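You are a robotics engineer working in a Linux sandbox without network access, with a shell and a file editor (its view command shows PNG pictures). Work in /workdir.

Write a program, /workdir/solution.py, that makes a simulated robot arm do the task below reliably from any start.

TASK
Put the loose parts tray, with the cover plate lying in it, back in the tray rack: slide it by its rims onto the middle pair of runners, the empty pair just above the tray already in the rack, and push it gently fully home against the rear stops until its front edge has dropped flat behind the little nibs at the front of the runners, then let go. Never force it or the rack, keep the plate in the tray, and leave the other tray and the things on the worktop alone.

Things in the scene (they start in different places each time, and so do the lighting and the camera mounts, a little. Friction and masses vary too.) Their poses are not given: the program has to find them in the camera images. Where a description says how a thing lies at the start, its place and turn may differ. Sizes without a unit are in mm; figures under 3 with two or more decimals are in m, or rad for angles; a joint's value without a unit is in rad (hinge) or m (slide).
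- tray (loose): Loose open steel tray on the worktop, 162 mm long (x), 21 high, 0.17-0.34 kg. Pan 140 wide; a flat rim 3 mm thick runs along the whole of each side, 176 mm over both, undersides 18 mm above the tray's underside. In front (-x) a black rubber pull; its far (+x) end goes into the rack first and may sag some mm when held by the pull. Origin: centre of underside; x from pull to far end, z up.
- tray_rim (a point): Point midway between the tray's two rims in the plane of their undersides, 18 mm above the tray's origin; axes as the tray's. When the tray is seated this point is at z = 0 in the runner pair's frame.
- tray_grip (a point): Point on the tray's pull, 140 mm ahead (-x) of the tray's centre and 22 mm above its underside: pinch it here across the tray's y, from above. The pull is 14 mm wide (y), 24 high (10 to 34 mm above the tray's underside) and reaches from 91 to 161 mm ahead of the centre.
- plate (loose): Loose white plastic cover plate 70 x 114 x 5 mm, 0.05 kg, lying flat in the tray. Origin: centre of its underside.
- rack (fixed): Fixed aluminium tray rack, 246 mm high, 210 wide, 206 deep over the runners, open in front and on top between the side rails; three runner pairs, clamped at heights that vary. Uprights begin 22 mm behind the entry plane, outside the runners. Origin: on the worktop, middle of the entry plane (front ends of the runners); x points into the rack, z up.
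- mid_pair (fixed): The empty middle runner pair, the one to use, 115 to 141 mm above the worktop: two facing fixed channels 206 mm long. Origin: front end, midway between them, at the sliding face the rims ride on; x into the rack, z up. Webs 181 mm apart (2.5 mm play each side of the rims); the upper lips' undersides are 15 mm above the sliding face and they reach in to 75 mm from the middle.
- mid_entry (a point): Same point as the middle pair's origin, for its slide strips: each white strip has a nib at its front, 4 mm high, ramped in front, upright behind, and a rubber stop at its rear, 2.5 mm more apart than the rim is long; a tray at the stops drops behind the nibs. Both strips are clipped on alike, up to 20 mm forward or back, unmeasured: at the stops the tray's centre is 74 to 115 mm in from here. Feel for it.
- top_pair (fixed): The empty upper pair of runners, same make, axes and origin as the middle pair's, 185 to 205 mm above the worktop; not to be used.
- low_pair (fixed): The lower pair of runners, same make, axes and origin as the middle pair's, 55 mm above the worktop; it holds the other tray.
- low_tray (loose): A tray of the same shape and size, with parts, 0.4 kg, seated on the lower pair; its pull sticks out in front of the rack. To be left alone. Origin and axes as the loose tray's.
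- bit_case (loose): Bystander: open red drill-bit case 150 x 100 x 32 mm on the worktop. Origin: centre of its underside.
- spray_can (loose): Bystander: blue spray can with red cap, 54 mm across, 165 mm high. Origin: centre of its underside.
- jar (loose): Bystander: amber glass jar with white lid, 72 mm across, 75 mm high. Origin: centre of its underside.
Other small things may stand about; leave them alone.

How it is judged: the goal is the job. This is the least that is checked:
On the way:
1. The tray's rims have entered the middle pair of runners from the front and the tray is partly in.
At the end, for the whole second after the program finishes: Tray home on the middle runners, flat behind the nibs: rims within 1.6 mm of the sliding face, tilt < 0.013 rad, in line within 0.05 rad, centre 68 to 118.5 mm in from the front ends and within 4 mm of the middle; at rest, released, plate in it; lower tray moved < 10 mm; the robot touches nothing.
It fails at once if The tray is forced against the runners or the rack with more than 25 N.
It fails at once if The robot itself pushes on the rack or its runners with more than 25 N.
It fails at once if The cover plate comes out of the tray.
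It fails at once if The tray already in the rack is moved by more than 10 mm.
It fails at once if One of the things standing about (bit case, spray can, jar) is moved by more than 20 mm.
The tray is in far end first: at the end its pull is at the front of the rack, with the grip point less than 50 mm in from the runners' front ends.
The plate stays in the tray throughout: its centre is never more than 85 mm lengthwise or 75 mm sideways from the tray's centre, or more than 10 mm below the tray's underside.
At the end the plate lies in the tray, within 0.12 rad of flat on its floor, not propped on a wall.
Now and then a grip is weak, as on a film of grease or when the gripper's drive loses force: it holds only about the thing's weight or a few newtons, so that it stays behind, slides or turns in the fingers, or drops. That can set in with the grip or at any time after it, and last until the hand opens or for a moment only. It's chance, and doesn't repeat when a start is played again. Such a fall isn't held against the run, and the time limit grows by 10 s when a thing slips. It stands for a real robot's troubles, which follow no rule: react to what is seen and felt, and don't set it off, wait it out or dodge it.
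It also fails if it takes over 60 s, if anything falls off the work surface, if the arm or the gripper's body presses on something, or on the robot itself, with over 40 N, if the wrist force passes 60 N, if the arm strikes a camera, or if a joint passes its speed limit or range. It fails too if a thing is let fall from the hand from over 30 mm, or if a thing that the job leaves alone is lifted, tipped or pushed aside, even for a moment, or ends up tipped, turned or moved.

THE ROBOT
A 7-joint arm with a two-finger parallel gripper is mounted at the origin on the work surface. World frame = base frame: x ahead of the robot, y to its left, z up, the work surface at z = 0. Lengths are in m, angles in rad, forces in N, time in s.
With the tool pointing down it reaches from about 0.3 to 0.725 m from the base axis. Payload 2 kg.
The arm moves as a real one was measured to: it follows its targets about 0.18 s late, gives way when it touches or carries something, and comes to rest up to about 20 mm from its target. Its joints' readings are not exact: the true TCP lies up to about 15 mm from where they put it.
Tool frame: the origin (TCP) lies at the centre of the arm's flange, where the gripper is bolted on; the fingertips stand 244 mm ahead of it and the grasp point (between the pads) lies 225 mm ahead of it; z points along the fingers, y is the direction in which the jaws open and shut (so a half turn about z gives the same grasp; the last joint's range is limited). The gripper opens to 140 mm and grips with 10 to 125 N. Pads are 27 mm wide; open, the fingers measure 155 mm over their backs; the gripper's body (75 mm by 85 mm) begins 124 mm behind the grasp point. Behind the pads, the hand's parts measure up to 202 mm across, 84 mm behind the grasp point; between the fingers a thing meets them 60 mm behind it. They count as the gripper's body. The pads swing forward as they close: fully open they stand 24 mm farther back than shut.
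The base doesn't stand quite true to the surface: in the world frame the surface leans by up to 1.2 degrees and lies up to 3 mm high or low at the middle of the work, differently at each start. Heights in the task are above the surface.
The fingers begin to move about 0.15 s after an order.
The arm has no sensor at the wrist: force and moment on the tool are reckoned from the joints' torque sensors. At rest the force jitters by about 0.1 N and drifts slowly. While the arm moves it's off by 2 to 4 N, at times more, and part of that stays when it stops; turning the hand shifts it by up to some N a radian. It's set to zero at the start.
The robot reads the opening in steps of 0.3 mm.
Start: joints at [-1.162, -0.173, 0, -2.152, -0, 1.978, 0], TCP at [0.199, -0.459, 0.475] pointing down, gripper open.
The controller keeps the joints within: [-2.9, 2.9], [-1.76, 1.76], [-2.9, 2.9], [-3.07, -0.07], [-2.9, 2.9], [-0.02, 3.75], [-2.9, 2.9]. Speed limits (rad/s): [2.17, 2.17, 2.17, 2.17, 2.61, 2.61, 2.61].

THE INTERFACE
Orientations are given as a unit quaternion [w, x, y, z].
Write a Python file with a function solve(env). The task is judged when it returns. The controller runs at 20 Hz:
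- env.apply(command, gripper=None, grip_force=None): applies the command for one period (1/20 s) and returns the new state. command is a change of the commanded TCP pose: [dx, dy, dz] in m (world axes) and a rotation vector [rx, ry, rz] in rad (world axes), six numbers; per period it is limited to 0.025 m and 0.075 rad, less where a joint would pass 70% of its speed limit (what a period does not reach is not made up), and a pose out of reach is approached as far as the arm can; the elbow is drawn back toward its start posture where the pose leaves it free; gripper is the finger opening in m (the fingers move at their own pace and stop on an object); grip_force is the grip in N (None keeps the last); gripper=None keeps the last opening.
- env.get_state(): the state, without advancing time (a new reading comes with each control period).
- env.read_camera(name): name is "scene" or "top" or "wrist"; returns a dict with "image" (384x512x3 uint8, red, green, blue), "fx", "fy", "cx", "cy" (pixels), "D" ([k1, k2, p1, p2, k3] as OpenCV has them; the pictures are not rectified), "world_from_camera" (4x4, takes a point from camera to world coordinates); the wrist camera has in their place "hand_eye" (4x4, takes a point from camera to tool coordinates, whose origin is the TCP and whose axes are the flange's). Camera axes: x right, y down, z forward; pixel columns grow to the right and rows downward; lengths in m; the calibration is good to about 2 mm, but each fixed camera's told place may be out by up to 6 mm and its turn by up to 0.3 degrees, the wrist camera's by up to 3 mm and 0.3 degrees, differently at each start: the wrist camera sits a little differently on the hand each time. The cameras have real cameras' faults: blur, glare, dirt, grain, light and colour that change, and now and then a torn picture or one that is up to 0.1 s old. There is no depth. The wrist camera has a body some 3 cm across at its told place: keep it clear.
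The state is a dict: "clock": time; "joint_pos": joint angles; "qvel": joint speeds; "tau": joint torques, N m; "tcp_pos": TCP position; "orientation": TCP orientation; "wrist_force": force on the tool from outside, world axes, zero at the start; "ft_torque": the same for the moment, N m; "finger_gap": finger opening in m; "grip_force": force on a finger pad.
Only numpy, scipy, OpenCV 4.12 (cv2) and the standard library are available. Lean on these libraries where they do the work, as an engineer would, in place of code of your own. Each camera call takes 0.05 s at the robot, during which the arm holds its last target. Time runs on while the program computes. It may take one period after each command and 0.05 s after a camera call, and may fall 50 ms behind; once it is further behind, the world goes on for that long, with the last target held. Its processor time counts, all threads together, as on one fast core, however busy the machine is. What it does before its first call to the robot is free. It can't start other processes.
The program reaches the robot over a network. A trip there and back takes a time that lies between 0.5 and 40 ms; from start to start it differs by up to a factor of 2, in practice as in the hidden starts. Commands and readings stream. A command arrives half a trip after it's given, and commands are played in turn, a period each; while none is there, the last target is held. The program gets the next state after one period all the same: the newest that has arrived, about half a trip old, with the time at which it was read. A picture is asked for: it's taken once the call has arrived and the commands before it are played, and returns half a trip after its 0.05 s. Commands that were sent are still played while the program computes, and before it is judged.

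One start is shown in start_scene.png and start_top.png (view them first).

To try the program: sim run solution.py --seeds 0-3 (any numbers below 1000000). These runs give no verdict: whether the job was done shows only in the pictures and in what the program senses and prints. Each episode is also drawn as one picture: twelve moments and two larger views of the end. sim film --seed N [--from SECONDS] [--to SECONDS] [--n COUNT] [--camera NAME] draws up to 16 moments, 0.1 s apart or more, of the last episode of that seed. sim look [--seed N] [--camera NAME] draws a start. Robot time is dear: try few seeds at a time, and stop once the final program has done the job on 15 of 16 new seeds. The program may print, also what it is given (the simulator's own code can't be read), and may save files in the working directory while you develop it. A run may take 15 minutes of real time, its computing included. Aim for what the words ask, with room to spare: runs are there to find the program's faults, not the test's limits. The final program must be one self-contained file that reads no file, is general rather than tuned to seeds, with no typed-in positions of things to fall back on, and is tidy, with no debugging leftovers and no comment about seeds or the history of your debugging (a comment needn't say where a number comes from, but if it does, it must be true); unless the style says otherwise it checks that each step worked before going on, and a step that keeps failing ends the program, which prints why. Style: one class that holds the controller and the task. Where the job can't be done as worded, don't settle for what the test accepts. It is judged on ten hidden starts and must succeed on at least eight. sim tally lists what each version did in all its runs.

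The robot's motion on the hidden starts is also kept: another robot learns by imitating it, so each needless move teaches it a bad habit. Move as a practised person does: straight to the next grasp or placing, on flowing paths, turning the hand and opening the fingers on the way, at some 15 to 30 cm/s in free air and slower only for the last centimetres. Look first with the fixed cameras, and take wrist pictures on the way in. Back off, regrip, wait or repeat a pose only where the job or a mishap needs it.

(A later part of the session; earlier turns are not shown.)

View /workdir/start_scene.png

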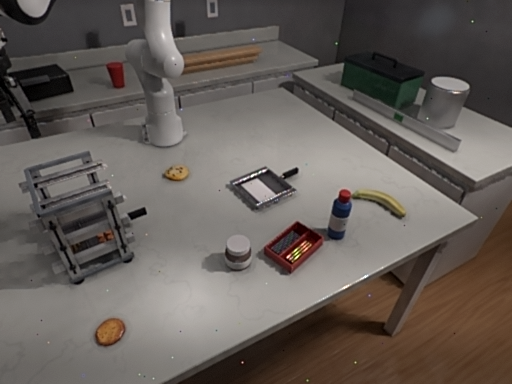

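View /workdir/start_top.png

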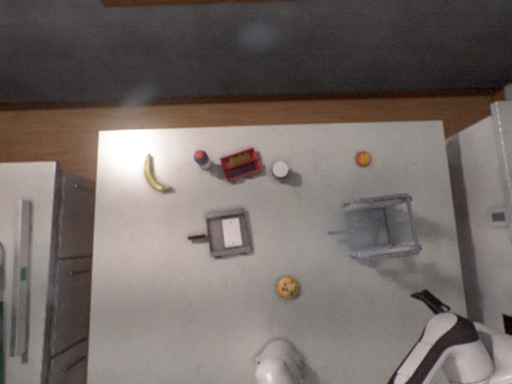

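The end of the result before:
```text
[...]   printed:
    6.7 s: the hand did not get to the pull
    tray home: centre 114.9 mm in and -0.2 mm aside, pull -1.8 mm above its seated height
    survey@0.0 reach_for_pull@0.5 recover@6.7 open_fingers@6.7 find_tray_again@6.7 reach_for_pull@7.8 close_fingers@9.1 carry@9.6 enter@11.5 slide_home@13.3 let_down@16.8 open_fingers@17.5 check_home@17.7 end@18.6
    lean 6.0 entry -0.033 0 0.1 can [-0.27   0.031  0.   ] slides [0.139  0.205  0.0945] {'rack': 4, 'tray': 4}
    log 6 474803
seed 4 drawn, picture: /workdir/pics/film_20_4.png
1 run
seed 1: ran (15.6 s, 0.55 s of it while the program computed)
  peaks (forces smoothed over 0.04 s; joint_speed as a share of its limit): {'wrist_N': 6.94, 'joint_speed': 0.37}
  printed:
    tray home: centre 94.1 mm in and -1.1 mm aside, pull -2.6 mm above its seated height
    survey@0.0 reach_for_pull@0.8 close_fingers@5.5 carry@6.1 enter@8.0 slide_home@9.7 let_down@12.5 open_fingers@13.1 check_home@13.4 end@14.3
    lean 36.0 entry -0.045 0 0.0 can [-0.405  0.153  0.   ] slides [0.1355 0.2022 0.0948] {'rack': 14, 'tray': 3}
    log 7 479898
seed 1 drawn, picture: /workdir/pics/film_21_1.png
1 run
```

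```bash
cd /workdir; python3 dev/show.py 6 0 11 | head -40
```

View /workdir/pics/o.png

View /workdir/pics/o2.png

```text
3.58 reach_for_pull rack m=0.32 s=  2.5 cpu=35 [ 4.7 11.6 11.1  9.7  4.1  3.8] [139.5 205.8  94.5]
3.85 reach_for_pull rack m=0.37 s=  8.5 cpu=72 [  7.7   0.3  -1.4  -3.5 -15.1 -15.3] [139.5 205.   94. ]
4.12 reach_for_pull tray m=0.56 s=  0.6 cpu=16 [-0.4  5.6  2.  -0.8 -3.   5. ] 
4.39 reach_for_pull tray m=0.53 s=  1.0 cpu= 8 [ 0.3 -0.9 -1.  -2.7 -1.3  1. ] 
4.67 reach_for_pull tray m=0.49 s=  0.9 cpu= 8 [ 0.  -0.8 -1.6 -4.2  4.6  1.1] 
4.93 reach_for_pull tray m=0.48 s=  6.4 cpu= 8 [ 2.2 -0.9 -3.6  2.  -0.9  3.2] 
7.77 find_tray_again tray m=0.52 s= -1.0 cpu=12 [  0.    7.6   1.5  -5.1 -13.4  34.3] 
7.77 find_tray_again tray m=0.51 s= -1.0 cpu=16 [  -2.3  -21.6    1.5  -10.9  -12.8 -137.6] 
7.77 find_tray_again tray m=0.11 s= -1.0 cpu=16 [ 0.9 17.5  2.   2.5  4.9 50.9] 
7.77 find_tray_again tray m=0.51 s= -1.0 cpu=12 [-21.3   5.6   1.5 -10.1 -13.6  36.6] 
7.77 find_tray_again tray m=0.21 s= -1.0 cpu=12 [ 12.  -13.6   0.4  -0.    2.6  38.1] 
8.03 reach_for_pull tray m=0.52 s=  0.1 cpu= 8 [ 0.5 -0.1 -0.  -2.8  0.  -1. ] 
8.29 reach_for_pull tray m=0.47 s=  1.0 cpu= 8 [ 0.3 -0.  -1.2 -2.7 -0.5  4.6] 
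8.56 reach_for_pull tray m=0.46 s=  6.2 cpu= 8 [-1.5 -1.2 -2.  -2.9  1.2  1.5] 
9.58 close_fingers  tray m=0.55 s=  6.5 cpu= 8 [ 4.8  1.2 -1.8 -0.1  1.  -1.1] 
9.90 carry          tray m=0.52 s=  0.6 cpu= 0 [ 0.3  0.  -0.6  0.1  0.4  0.3] 
10.22 carry          tray m=0.51 s=  0.4 cpu= 0 [ 0.   0.2 -0.1 -0.1 -0.6  0.8] 
10.53 carry          tray m=0.56 s=  0.3 cpu= 0 [-0.2  0.1 -0.   0.4 -0.7  0.3] 
10.85 carry          tray m=0.54 s=  0.2 cpu= 4 [-0.   0.1 -0.   0.2 -0.4  0.5] 
11.18 carry          tray m=0.51 s=  0.2 cpu= 4 [ 0.1  0.1 -0.   0.2 -0.5  0.4] 
11.18 carry          rack m=0.00 s= -1.0 cpu= 0 [ 0.  0.  0. -0. -0.  0.] [139.  205.   94.5]
11.49 carry          tray m=0.50 s=  0.1 cpu= 4 [-0.   0.  -0.1 -0.3  0.3  0.4] 
11.49 carry          rack m=0.00 s= -1.0 cpu= 0 [ 0.  0.  0. -0. -0.  0.] [139.  205.   94.5]
11.76 enter          tray m=0.49 s=  0.2 cpu= 0 [ 0.1 -0.1 -0.2 -0.5  1.2 -0. ] 
11.76 enter          rack m=0.00 s= -1.0 cpu= 4 [ 0.  0.  0. -0. -0.  0.] [139.  205.   94.5]
12.03 enter          tray m=0.49 s=  0.1 cpu= 4 [ 0.  -0.1 -0.1 -0.6  0.5  0. ] 
12.03 enter          rack m=0.00 s= -1.0 cpu= 0 [ 0.  0.  0. -0. -0.  0.] [139.  205.   94.5]
12.29 enter          tray m=0.49 s=  0.1 cpu= 3 [-0.  -0.1 -0.1 -0.5  0.6 -0. ] 
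12.29 enter          rack m=0.00 s= -1.0 cpu= 4 [ 0.  0.  0. -0. -0.  0.] [139.  205.   94.5]
12.57 enter          tray m=0.50 s=  0.1 cpu= 4 [-0.  -0.  -0.1 -0.6  0.4  0.1] 
12.57 enter          rack m=0.00 s= -1.0 cpu= 4 [ 0.  0.  0. -0. -0.  0.] [139.  205.   94.5]
12.83 enter          tray m=0.50 s=  0.0 cpu= 4 [ 0.  -0.  -0.  -0.5  0.1  0.1] 
12.83 enter          rack m=0.00 s= -1.0 cpu= 0 [ 0.  0.  0. -0. -0.  0.] [139.  205.   94.5]
13.10 enter          tray m=0.51 s=  0.0 cpu= 4 [ 0.  -0.  -0.  -0.4  0.   0.1] 
13.10 enter          rack m=0.00 s= -1.0 cpu= 4 [ 0.  0.  0. -0. -0.  0.] [139.  205.   94.5]
13.47 slide_home     tray m=0.49 s=  0.2 cpu= 2 [ 0.   0.1 -0.1 -0.4  0.3  0.4] 
13.47 slide_home     rack m=0.00 s= -1.0 cpu= 4 [ 0.  0.  0. -0. -0.  0.] [139.  205.   94.5]
13.84 slide_home     tray m=0.48 s=  0.1 cpu= 4 [ 0.2 -0.   0.1 -0.4 -0.4  0.2] 
13.84 slide_home     rack m=0.42 s=  0.9 cpu=16 [-0.5  0.8 -0.6 -1.   1.   0.2] [139.  205.   94.5]
14.21 slide_home     tray m=0.47 s=  0.1 cpu= 4 [-0.  -0.   0.1 -0.4 -0.4  0.2]
```

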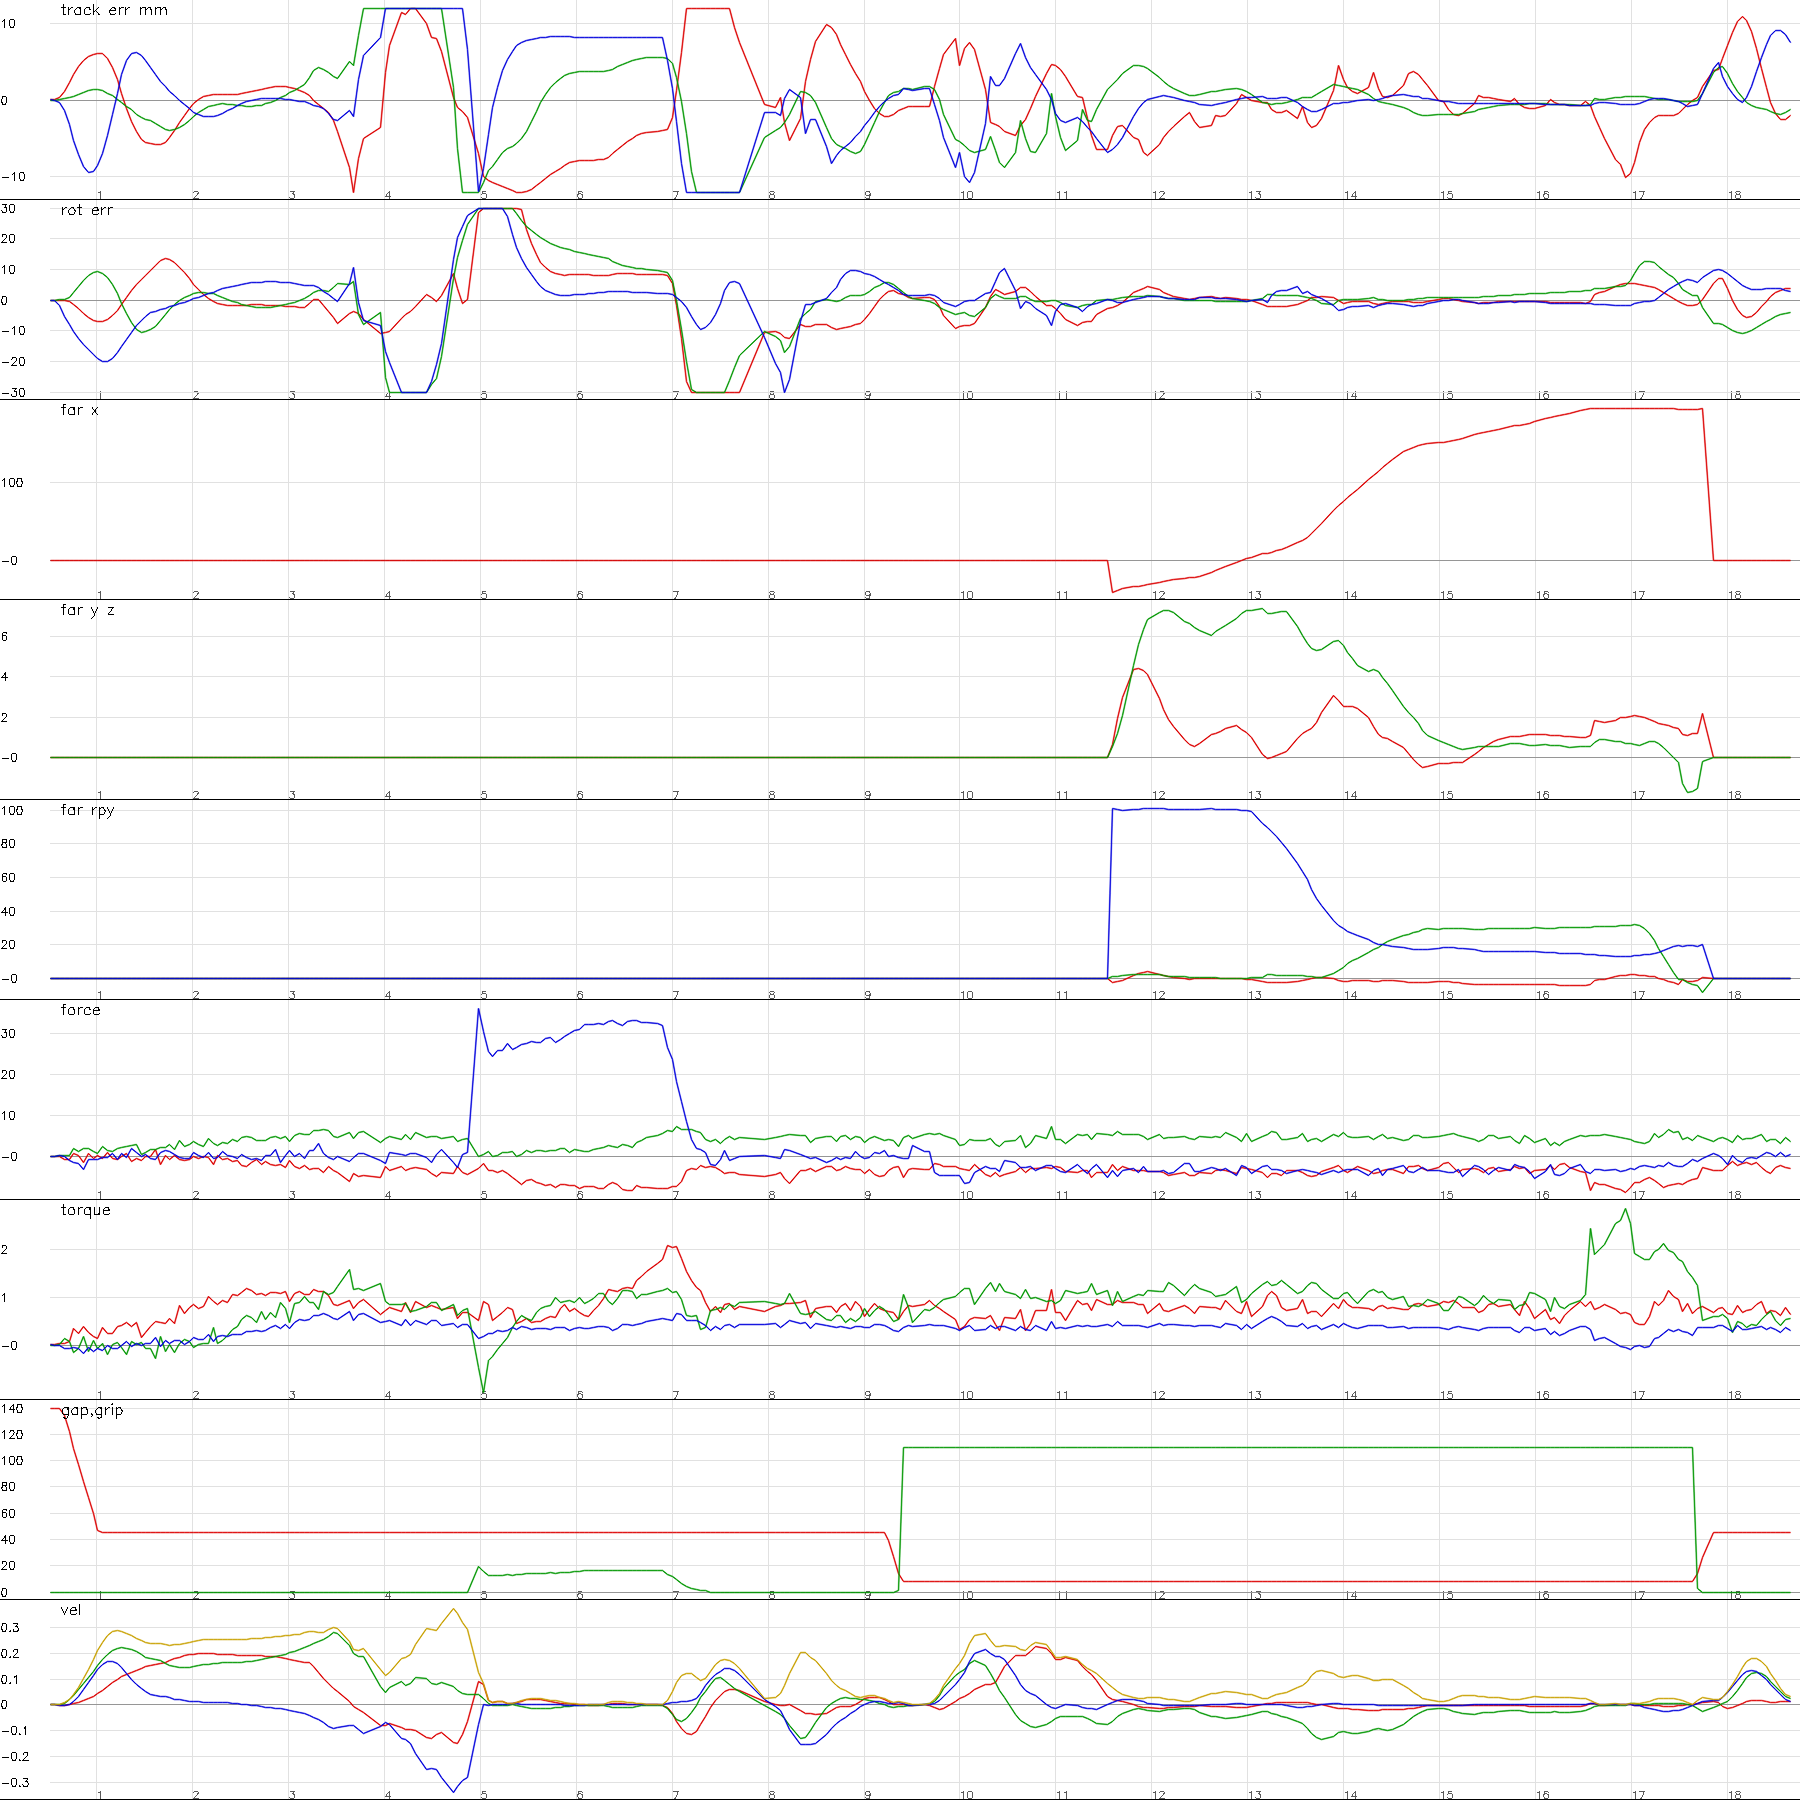

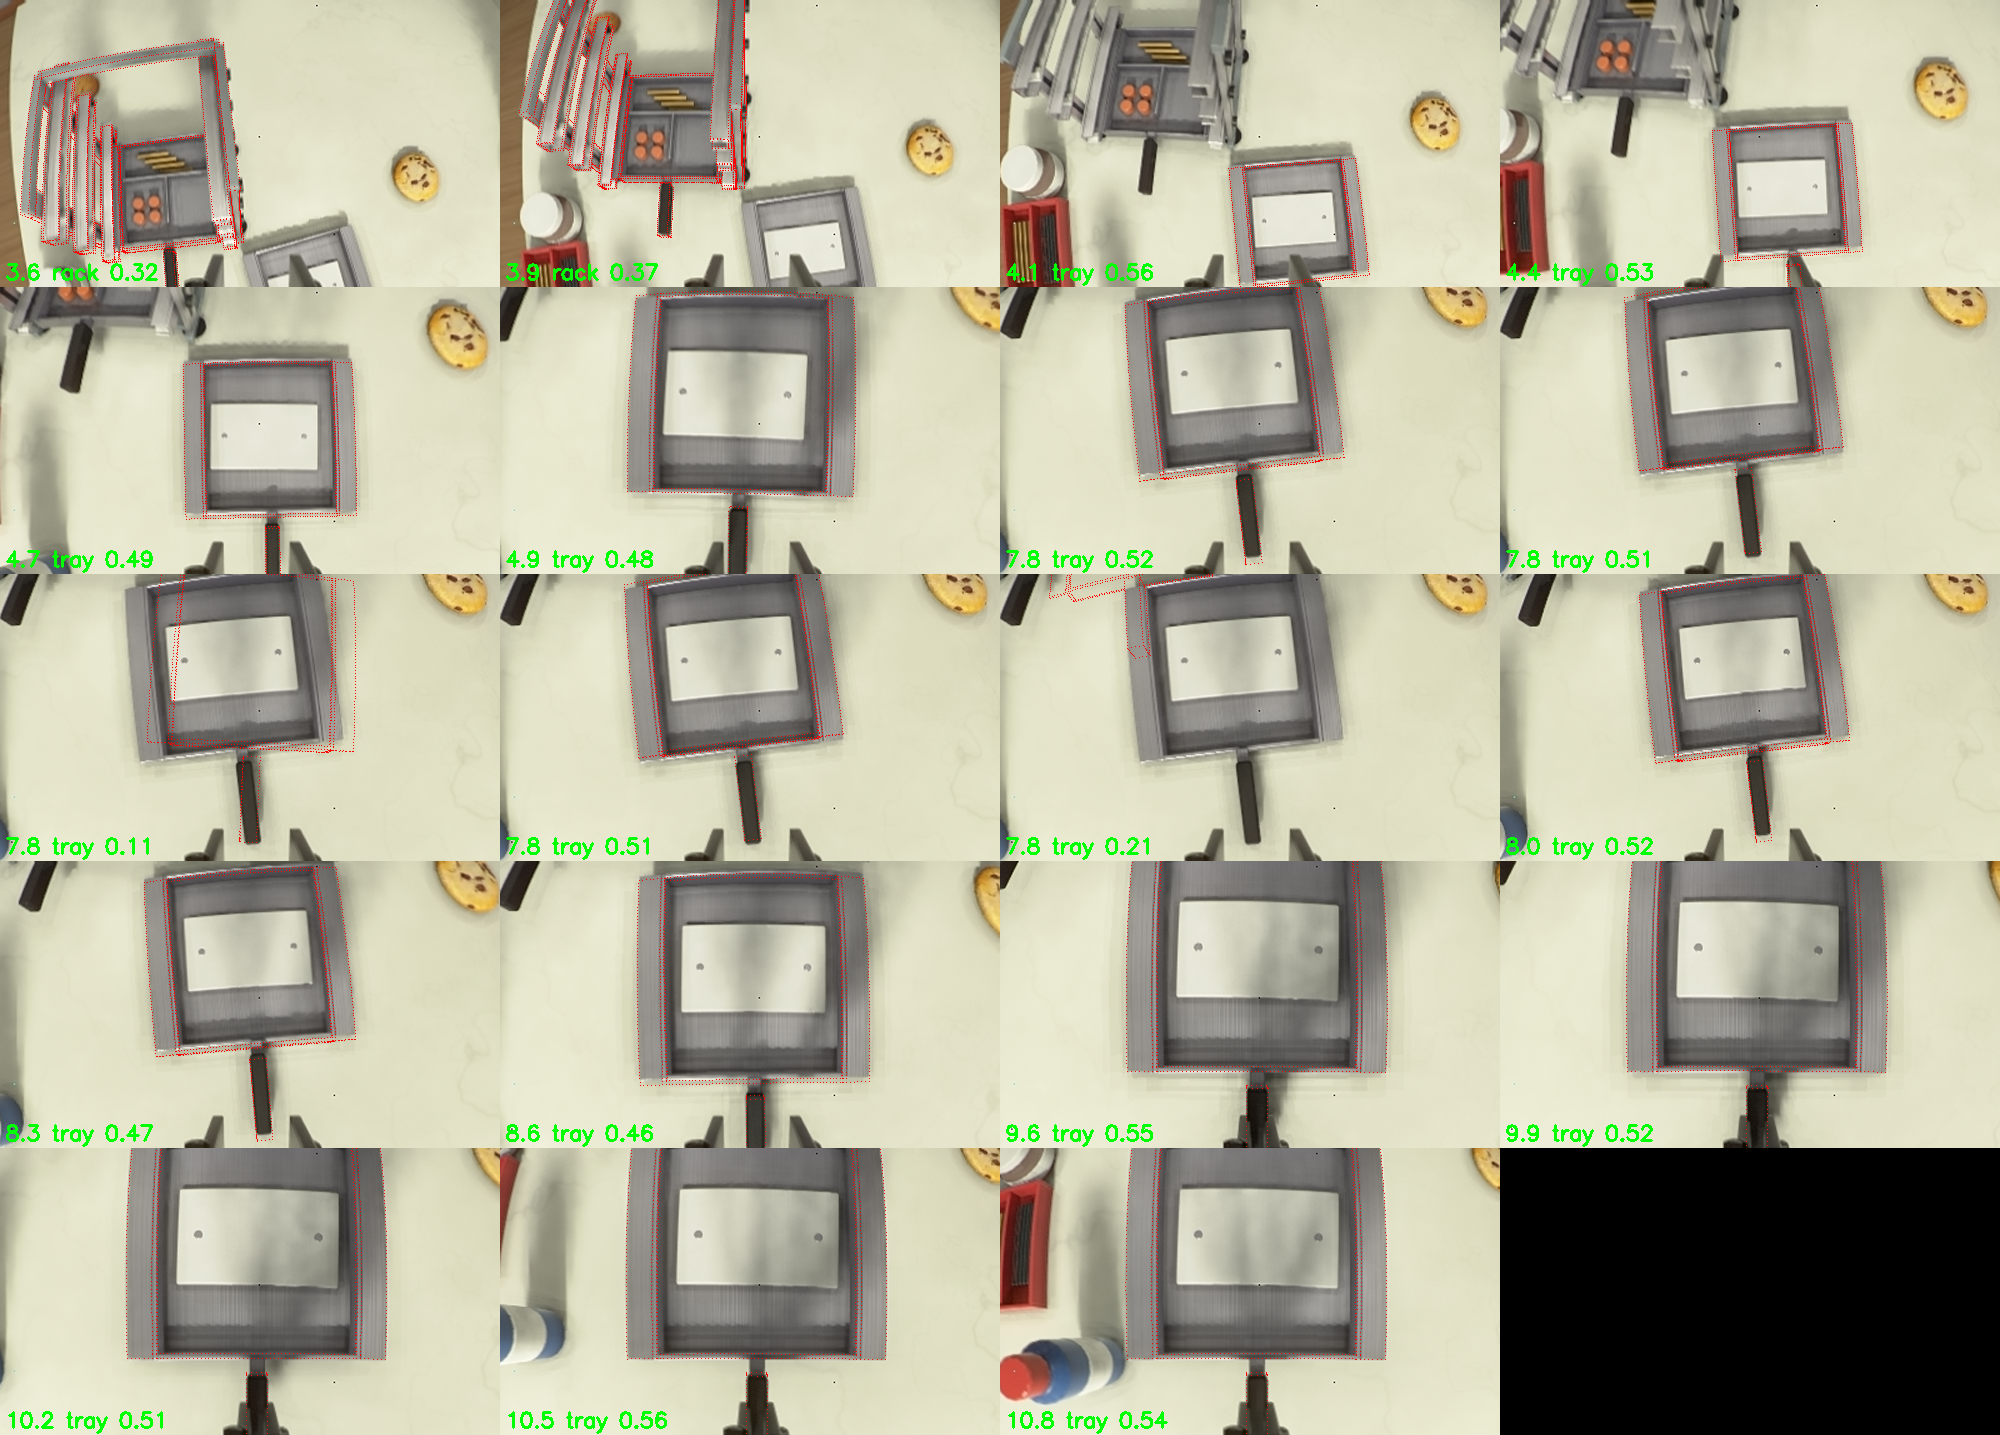

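```bash
cd /workdir; python3 - <<'E'
import sys; sys.path.insert(0,'dev')
import ed; from ed import *
rep('''        change = twist_between(self.command, moved(target, friction + self.trim + 0.15 * error))
        change /= max(1, np.linalg.norm(change[:3]) / 0.0245, np.linalg.norm(change[3:]) / 0.074,
                      np.abs(to_joints @ change).max() / 0.065)
''','''        needed = twist_between(self.command, moved(target, friction + self.trim + 0.15 * error))
        change = needed / max(1, np.linalg.norm(needed[:3]) / 0.0245, np.linalg.norm(needed[3:]) / 0.074,
                              np.abs(to_joints @ needed).max() / 0.065)
''')
rep("self.targets.append((self.clock, target))","self.targets.append((self.clock, moved(target, change - needed)))")
rep("        return self.speed * elapsed\n","        return min(self.speed * elapsed, 0.022)\n")
rep('''        legs = np.diff(spline([start] + plan(), grid), axis=0) * [1, 1, 1, 0.17, 0.17, 0.17]
        lengths = np.r_[0, np.cumsum(np.linalg.norm(legs, axis=1))]
''','''        path = spline([start] + plan(), grid)
        flange = path[:, :3] + Rotation.from_euler("xyz", path[:, 3:]).apply(HAND_TOOL[:3, 3])
        legs = [np.linalg.norm(np.diff(p, axis=0), axis=1) for p in (path[:, :3], flange, 0.27 * path[:, 3:])]
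        lengths = np.r_[0, np.cumsum(np.max(legs, axis=0))]
''')
rep('''            if self.inside:
                continue
            if left > 0.004 and self.due(0.2):
                name = "tray" if self.in_view("tray") else "rack"
                if self.in_view(name):
                    self.observe(self.wrist_view(), name)
''','''            self.guard()
            names = [name for name in SLOTS if self.in_view(name) and not self.inside]
            if names and left > 0.004 and self.due(0.22):
                view = self.wrist_view()
                for name in names:
                    self.observe(view, name)
''')
rep('''            self.step(self.tray @ self.grip)
        raise Mishap("the hand did not get''','''            self.step(self.tray @ self.grip)
            self.guard()
        raise Mishap("the hand did not get''')
rep("self.way_back(start), 0.3)","self.way_back(start), 0.28)")
rep('''            if np.linalg.norm((self.load(0, 3) - self.load(8, 8))[:3]) > 11:
                raise Mishap("the tray touched something on the way")
''','''            self.guard()
''')
rep('''    # ------------------------------------------------------------ seeing
''','''    def guard(self):
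        """On a knock in free air, go back to a pose from just before it and raise a Mishap."""
        forces = np.array([s["wrist_force"] for s in self.history])
        if len(forces) > 12 and np.linalg.norm(forces[-2:].mean(0) - np.median(forces[:-6], axis=0)) > 12:
            before = kinematics(self.history[-5]["joint_pos"])[0] @ TOOL_HAND
            self.comply(True)
            for _ in range(6):
                self.step(before)
            raise Mishap("something was touched on the way")

    # ------------------------------------------------------------ seeing
''')
rep("-0.7 * z < y","-0.75 * z < y")
rep('''                self.take_state(self.env.get_state())
                self.stepped_at = self.clock
''','''                self.take_state(self.env.get_state())
''')
# a grasp that never happened still has the tray's last pose as a guess
rep('''        if self.inside:
            for forward, pitch in itertools.product((0, -0.02), (0, -0.06, -0.15, -0.3)):''','''        yield lost
        if self.inside:
            for forward, pitch in itertools.product((0, -0.02), (-0.03, -0.12, -0.25)):''')
save()
E
sim run dev/run.py --seeds 4
echo "{'fault':dict(when='phase==\"carry\" and r.tool[2,3]-r.history[0][\"tcp_pos\"][2]>0.09',dur=99,gap=0.0,force=10)}" > dev/cfg.txt;  sim run dev/run.py --seeds 8
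```

```text
seed 4: ran (16.34 s, 0.07 s of it while the program computed)
  peaks (forces smoothed over 0.04 s; joint_speed as a share of its limit): {'wrist_N': 6.47, 'joint_speed': 0.48}
  printed:
    tray home: centre 110.6 mm in and -0.3 mm aside, pull -1.4 mm above its seated height
    survey@0.0 reach_for_pull@0.3 close_fingers@5.4 carry@6.0 enter@7.9 slide_home@9.7 let_down@13.2 open_fingers@13.9 check_home@14.1 end@15.0
    lean 8.0 entry -0.033 0 0.1 can [-0.27   0.031  0.   ] slides [0.139  0.205  0.0948] {'rack': 5, 'tray': 4}
    log 8 474803
seed 4 drawn, picture: /workdir/pics/film_22_4.png
1 run
seed 8: ran (17.47 s, 0.3 s of it while the program computed)
  peaks (forces smoothed over 0.04 s; joint_speed as a share of its limit): {'wrist_N': 7.21, 'joint_speed': 0.46}
  printed:
    7.31 FAULT {'when': 'phase=="carry" and r.tool[2,3]-r.history[0]["tcp_pos"][2]>0.09', 'dur': 99, 'gap': 0.0, 'force': 10}
    tray home: centre 83.9 mm in and -0.0 mm aside, pull 2.0 mm above its seated height
    survey@0.0 reach_for_pull@0.5 close_fingers@6.0 carry@6.5 enter@8.5 slide_home@11.9 let_down@14.3 open_fingers@15.0 check_home@15.2 end@16.1
    lean 24.0 entry -0.045 0 0.0 can [-0.086  0.256  0.   ] slides [0.1215 0.201  0.0945] {'rack': 20, 'tray': 3}
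    log 9 499427
seed 8 drawn, picture: /workdir/pics/film_23_8.png
1 run
```

```bash
cd /workdir; python3 dev/show.py 9 6.4 16 | grep -v "rack m"; python3 - <<'E'
import sys; sys.path[:0]=['/workdir/dev','/workdir']
from show import *
ims=[]
for n in (9,7):
    D=load(n); F=[f for f in D['fits'] if f['name']=='tray']; ims.append(ov(D,F[-2],3.6,(120,0,280,210)))
cv2.imwrite('/workdir/pics/o2.png',np.hstack(ims)[...,::-1])
E
```

View /workdir/pics/o.png

View /workdir/pics/o2.png

```text
5.17 reach_for_pull tray m=0.47 s=  4.5 cpu=16 [ 2.2 15.2  8.4  3.8  0.1 28.2] 
5.49 reach_for_pull tray m=0.48 s=  4.7 cpu=12 [ -0.4   0.4   3.    3.7 -16.1  13. ] 
5.81 reach_for_pull tray m=0.39 s=  5.7 cpu= 8 [-0.1 -1.3 -1.8 13.1  2.3  5. ] 
6.53 close_fingers  tray m=0.47 s=  6.9 cpu=11 [ 1.8 -0.3 -5.  -3.   2.7 -6. ] 
6.84 carry          tray m=0.46 s=  2.6 cpu= 4 [-0.  -0.  -1.5 -1.2  2.9  0.1] 
7.16 carry          tray m=0.50 s=  0.6 cpu= 0 [ 0.1  0.1 -0.4  0.6 -1.7  0.7] 
7.47 carry          tray m=0.53 s=  0.5 cpu= 4 [ 0.  -0.1 -0.3 -0.7 -0.8 -0.3] 
7.79 carry          tray m=0.53 s=  0.5 cpu= 4 [-0.  -0.1 -0.4 -0.8  0.9 -0.2] 
8.11 carry          tray m=0.52 s=  0.1 cpu= 4 [-0.  -0.  -0.1 -0.7  0.1  0.1] 
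8.43 carry          tray m=0.49 s=  0.1 cpu= 4 [ 0.  -0.   0.1 -0.1 -0.8 -0. ] 
8.69 enter          tray m=0.46 s=  0.2 cpu= 0 [-0.2 -0.  -0.2 -0.1  1.1 -0.1] 
8.96 enter          tray m=0.47 s=  0.2 cpu= 4 [-0.1 -0.  -0.3  0.   1.6 -0.1] 
9.22 enter          tray m=0.47 s=  0.0 cpu= 2 [-0.   0.   0.  -0.   0.1  0.1] 
9.49 enter          tray m=0.46 s=  0.0 cpu= 4 [-0.  -0.  -0.  -0.1  0.6 -0.1] 
9.75 enter          tray m=0.46 s=  0.1 cpu= 4 [-0.  -0.  -0.1 -0.1  1.1 -0.1] 
10.02 enter          tray m=0.48 s=  0.0 cpu= 4 [ 0.  -0.   0.  -0.   0.1 -0.1] 
10.28 enter          tray m=0.48 s=  0.0 cpu= 4 [-0.  -0.  -0.  -0.   0.4 -0.1] 
10.55 enter          tray m=0.48 s=  0.1 cpu= 8 [-0.  -0.  -0.  -0.   0.8 -0.1] 
10.82 enter          tray m=0.48 s=  0.1 cpu= 3 [-0.  -0.  -0.  -0.   0.9 -0.1] 
11.08 enter          tray m=0.48 s=  0.1 cpu= 0 [-0.  -0.  -0.  -0.   0.9 -0.1] 
11.35 enter          tray m=0.48 s=  0.1 cpu= 4 [ 0.  -0.   0.   0.   0.7 -0.1] 
11.62 enter          tray m=0.47 s=  0.0 cpu= 0 [ 0.   0.   0.1 -0.   0.1 -0.1] 
11.88 enter          tray m=0.45 s=  0.0 cpu= 4 [-0.   0.   0.1 -0.  -0.1 -0. ] 
12.25 slide_home     tray m=0.49 s=  0.2 cpu= 6 [ 0.   0.   0.2  0.  -1.4 -0. ] 
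12.62 slide_home     tray m=0.45 s=  0.1 cpu= 8 [-0.  -0.   0.2 -0.  -0.9 -0. ] 
12.98 slide_home     tray m=0.51 s=  0.1 cpu= 4 [-0.   0.   0.2  0.1 -0.5 -0.1] 
13.35 slide_home     tray m=0.53 s=  0.0 cpu= 4 [ 0.   0.  -0.1  0.1  0.6 -0. ] 
13.72 slide_home     tray m=0.52 s=  0.1 cpu= 8 [ 0.   0.  -0.1  0.1  0.4 -0. ] 
14.08 slide_home     tray m=0.46 s=  0.1 cpu= 4 [ 0.1  0.  -0.1  0.1  0.3 -0. ] 
15.30 check_home     tray m=0.33 s= -1.0 cpu= 4 [-0.5  0.2 -0.   0.1 -0.8 -0.4] 
15.30 check_home     tray m=0.44 s= -1.0 cpu=24 [-3.2  0.3  3.   0.3  4.6  0.4]
```

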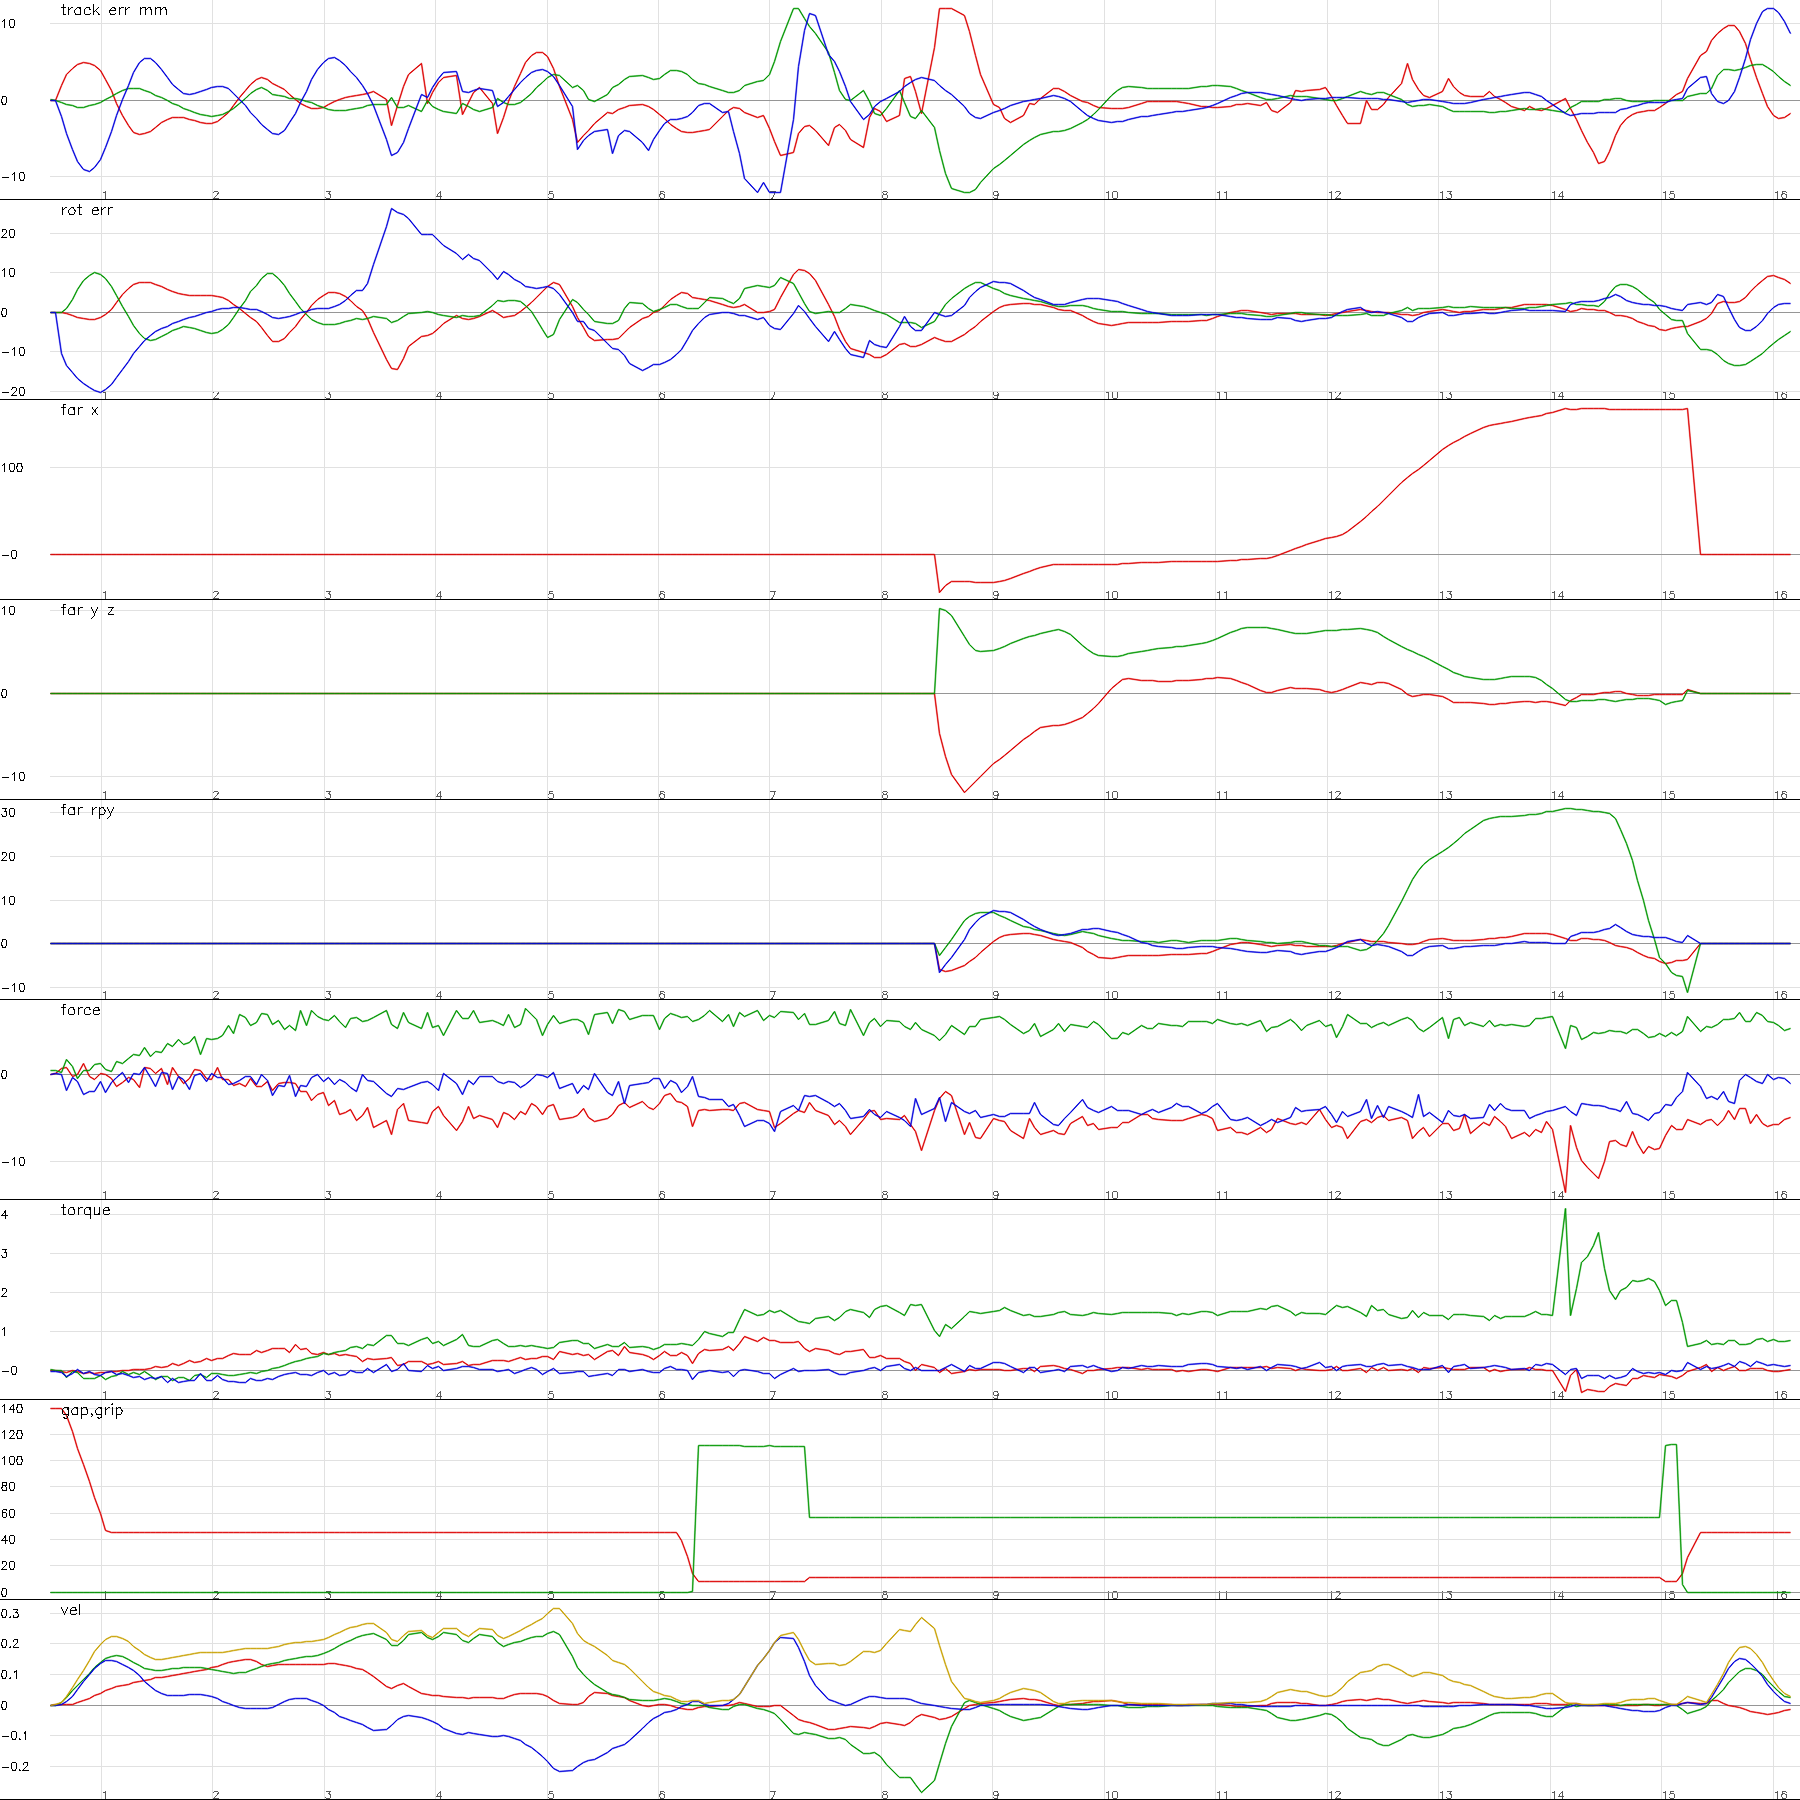

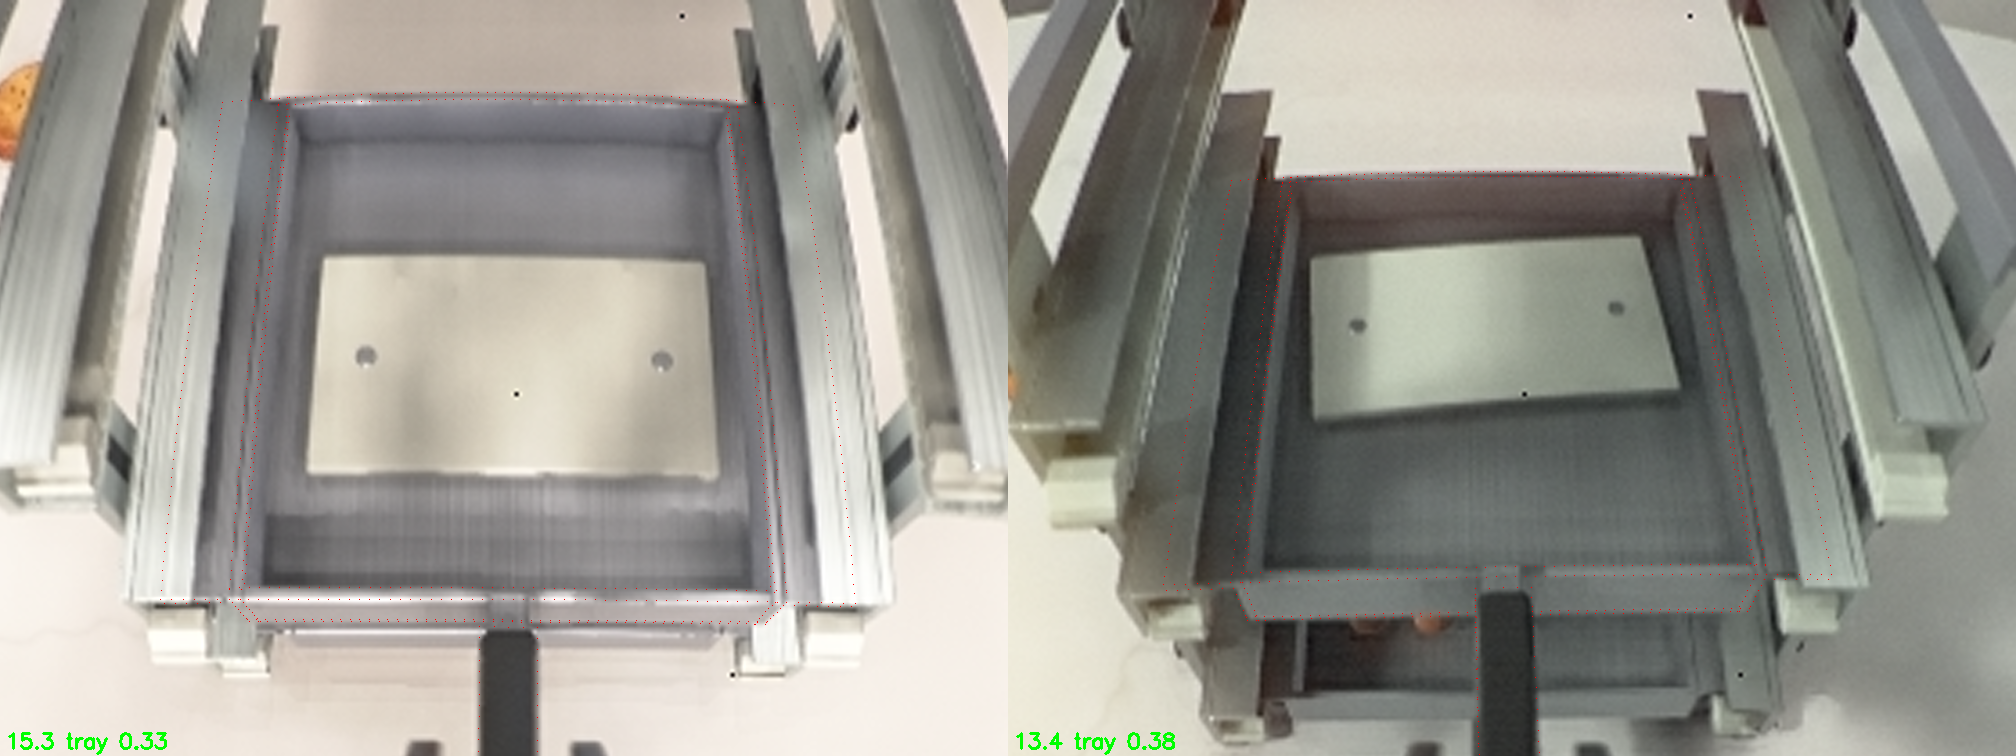

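```bash
cd /workdir; python3 dev/show.py 9 7.4 10 | grep  "rack m"; python3 - <<'E'
import sys; sys.path[:0]=['/workdir/dev','/workdir']
from show import *
L=load(9)['log']
for l in L:
    t=l['state']['clock']
    if 7.6<t<9.1: print('%.2f'%t,(l['target']@TOOL_HAND)[:3,3]*1e3,(l['tool']@TOOL_HAND)[:3,3]*1e3,l['trim']*1e3,l['entry'][:3,3]*1e3,np.round(l['state']['joint_pos'],2).tolist())
E
```

```text
3.51 reach_for_pull rack m=0.38 s=  4.7 cpu=63 [ -0.7  -3.3  10.  -11.8  11.7  -8.4] [121.5 201.4  95.1]
3.83 reach_for_pull rack m=0.41 s= 10.8 cpu=39 [  6.1   0.4   1.6   2.2 -11.1 -15. ] [121.  201.   94.5]
4.14 reach_for_pull rack m=0.42 s=  2.9 cpu=35 [ 0.1  0.4 -0.8  1.9 -5.5 -5.6] [121.5 201.   94.8]
4.46 reach_for_pull rack m=0.32 s=  2.1 cpu=24 [-7.1 -0.  -2.8  2.1  8.  -7.6] [121.  200.6  94.8]
8.43 carry          rack m=0.35 s=  1.4 cpu=16 [-0.8 -1.4 -0.9  0.7  0.7 -1.3] [121.5 201.   94.5]
8.69 enter          rack m=0.41 s=  0.3 cpu=12 [ 0.2 -0.4  0.1  0.8  0.7 -0.5] [121.5 201.   94.5]
8.96 enter          rack m=0.39 s=  0.3 cpu=15 [ 0.4 -0.2  0.5  0.3  1.  -0.4] [121.5 201.   94.5]
9.22 enter          rack m=0.40 s=  0.1 cpu=16 [-0.  -0.1  0.3  0.5  0.5 -0.3] [121.5 201.   94.5]
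9.49 enter          rack m=0.44 s=  1.8 cpu=11 [-0.8  0.1 -1.7  0.4 -0.4 -0.2] [121.5 201.   94.5]
9.75 enter          rack m=0.45 s=  1.7 cpu=12 [-0.6 -0.  -1.6  0.2 -0.8  0.2] [121.5 201.   94.5]
10.02 enter          rack m=0.46 s=  1.3 cpu=12 [-0.5  0.2 -1.3  0.2 -0.6  0.2] [121.5 201.   94.5]
10.28 enter          rack m=0.45 s=  0.6 cpu=20 [-0.2  0.1 -1.   0.5 -0.5  0.2] [121.5 201.   94.5]
10.55 enter          rack m=0.46 s=  0.4 cpu=19 [-0.2  0.1 -0.8  0.3 -0.4 -0.1] [121.5 201.   94.5]
10.82 enter          rack m=0.46 s=  0.3 cpu=19 [-0.1  0.1 -0.7  0.4 -0.4 -0.1] [121.5 201.   94.5]
11.08 enter          rack m=0.45 s=  0.2 cpu= 8 [-0.2  0.1 -0.5  0.3 -0.4  0. ] [121.5 201.   94.5]
11.35 enter          rack m=0.43 s=  0.1 cpu=12 [-0.1  0.  -0.4  0.3 -0.4  0.1] [121.5 201.   94.5]
11.62 enter          rack m=0.49 s=  0.1 cpu=12 [ 0.2  0.1 -0.4  0.  -0.4 -0.1] [121.5 201.   94.5]
11.88 enter          rack m=0.46 s=  0.1 cpu=12 [ 0.3  0.  -0.4  0.3 -0.1  0.3] [121.5 201.   94.5]
12.25 slide_home     rack m=0.47 s=  0.1 cpu=20 [ 0.8  0.1  0.   0.2 -0.7  0.5] [121.5 201.   94.5]
12.62 slide_home     rack m=0.47 s=  2.3 cpu=24 [ 2.   0.1 -0.4 -0.  -8.6  0.7] [121.5 201.   94.5]
7.62 [494.1 241.  158.9] [526.2 301.2 150.5] [ -8.8  -8.   10.  -11.9   5.8   6.3] [ 523.3 -139.5  136.6] [0.63, 0.52, 0.06, -1.48, -0.33, 1.68, -0.68]
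7.67 [490.5 231.5 159.7] [522.4 296.  150.5] [ -9.2  -8.4   9.6 -11.8   5.3   7. ] [ 523.3 -139.5  136.4] [0.63, 0.5, 0.06, -1.52, -0.33, 1.7, -0.69]
7.72 [487.3 221.8 160.3] [519.  290.2 150.6] [ -9.6  -8.8   9.5 -11.8   4.5   8. ] [ 523.3 -139.5  136.3] [0.63, 0.47, 0.05, -1.56, -0.33, 1.72, -0.7]
7.84 [482.  201.7 161.2] [511.1 272.7 151.7] [-10.3  -9.6   9.7 -11.8   3.4   9.7] [ 523.2 -139.5  136. ] [0.62, 0.4, 0.05, -1.66, -0.34, 1.76, -0.74]
7.89 [480.  191.4 161.4] [507.3 264.7 152.9] [-11.  -10.3  10.  -11.8   2.2  11. ] [ 523.1 -139.4  135.8] [0.62, 0.37, 0.04, -1.71, -0.34, 1.78, -0.76]
7.94 [478.6 181.7 161.5] [503.6 257.1 154.4] [-11.5 -10.6  10.2 -11.7   1.1  11.7] [ 523.  -139.4  135.6] [0.61, 0.35, 0.04, -1.74, -0.35, 1.8, -0.77]
7.99 [477.6 172.5 161.6] [500.4 249.2 155.7] [-11.8 -10.7  10.4 -11.6  -0.2  12.6] [ 522.9 -139.3  135.4] [0.61, 0.32, 0.04, -1.78, -0.35, 1.81, -0.79]
8.04 [477.1 163.9 161.5] [497.5 240.3 156.8] [-12.1 -10.9  10.5 -11.4  -1.4  13.6] [ 522.8 -139.3  135.2] [0.61, 0.29, 0.03, -1.83, -0.36, 1.83, -0.81]
8.16 [477.2 145.4 161.5] [491.1 214.1 159.2] [-12.5 -11.2  10.5 -11.1  -2.4  14.2] [ 522.6 -139.2  134.9] [0.59, 0.21, 0.02, -1.94, -0.38, 1.89, -0.86]
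8.21 [477.4 139.3 161.3] [487.8 202.1 160.3] [-12.9 -11.6  10.5 -10.6  -3.2  14.6] [ 522.5 -139.1  134.7] [0.58, 0.17, 0.01, -1.98, -0.39, 1.91, -0.88]
8.26 [477.7 133.9 161.1] [484.6 190.7 161.4] [-13.2 -11.4  10.4 -10.2  -4.   14.7] [ 522.3 -139.1  134.4] [0.58, 0.14, 0.01, -2.02, -0.39, 1.92, -0.9]
8.31 [478.1 129.2 160.9] [482.2 178.6 162.2] [-13.3 -11.1  10.2  -9.8  -4.9  15.1] [ 522.1 -139.   134.1] [0.57, 0.11, -0.0, -2.06, -0.4, 1.94, -0.92]
8.36 [478.4 125.3 160.7] [480.6 164.7 162.6] [-13.4 -11.1  10.1  -9.3  -5.8  15.6] [ 521.8 -138.9  133.9] [0.56, 0.08, -0.01, -2.11, -0.41, 1.97, -0.95]
8.47 [478.9 120.8 160.5] [476.9 130.3 162.7] [-13.5 -11.1   9.9  -8.8  -6.5  15.8] [ 521.1 -138.9  133.3] [0.53, 0.01, -0.04, -2.2, -0.44, 2.02, -1.0]
8.53 [478.6 118.8 160.2] [474.7 119.  162.6] [-13.3 -10.4   9.7  -8.4  -7.1  15.7] [ 520.6 -138.8  132.8] [0.52, -0.01, -0.04, -2.23, -0.44, 2.03, -1.02]
8.57 [478.4 116.9 159.8] [472.4 111.2 162.4] [-13.   -8.9   9.5  -8.3  -7.8  15.8] [ 520.2 -138.7  132.4] [0.51, -0.03, -0.05, -2.25, -0.45, 2.04, -1.03]
8.62 [478.3 115.  159.6] [470.3 106.6 162. ] [-12.5  -7.    9.3  -8.4  -8.7  15.9] [ 519.8 -138.6  132.1] [0.51, -0.04, -0.05, -2.26, -0.45, 2.05, -1.04]
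8.74 [478.7 110.5 159.3] [467.1 105.1 160.4] [-11.5  -5.2   9.1  -8.8  -9.5  15.9] [ 519.5 -138.7  132. ] [0.5, -0.05, -0.05, -2.28, -0.45, 2.06, -1.04]
8.79 [478.8 108.5 159.3] [466.9 105.9 159.6] [-10.4  -3.7   9.   -9.3 -10.2  15.7] [ 519.3 -138.7  131.8] [0.5, -0.05, -0.05, -2.28, -0.45, 2.06, -1.04]
8.84 [478.9 106.5 159.2] [466.9 106.5 159. ] [ -9.2  -2.3   9.  -10.  -10.8  15.3] [ 519.2 -138.7  131.7] [0.5, -0.05, -0.05, -2.28, -0.45, 2.07, -1.04]
8.89 [479.1 104.5 159.1] [467.2 106.7 158.8] [ -8.   -1.3   8.9 -10.8 -11.3  14.7] [ 519.1 -138.7  131.7] [0.5, -0.05, -0.05, -2.29, -0.45, 2.07, -1.04]
9.01 [479.8  99.9 159.1] [468.4 106.1 159. ] [ -6.8  -0.8   8.9 -11.5 -11.5  13.9] [ 519.  -138.8  131.7] [0.5, -0.05, -0.05, -2.29, -0.45, 2.07, -1.04]
9.06 [480.   97.8 159.2] [468.9 105.5 159.1] [ -5.5  -0.5   8.9 -12.1 -11.6  13. ] [ 519.  -138.8  131.7] [0.5, -0.05, -0.05, -2.29, -0.45, 2.07, -1.04]
```

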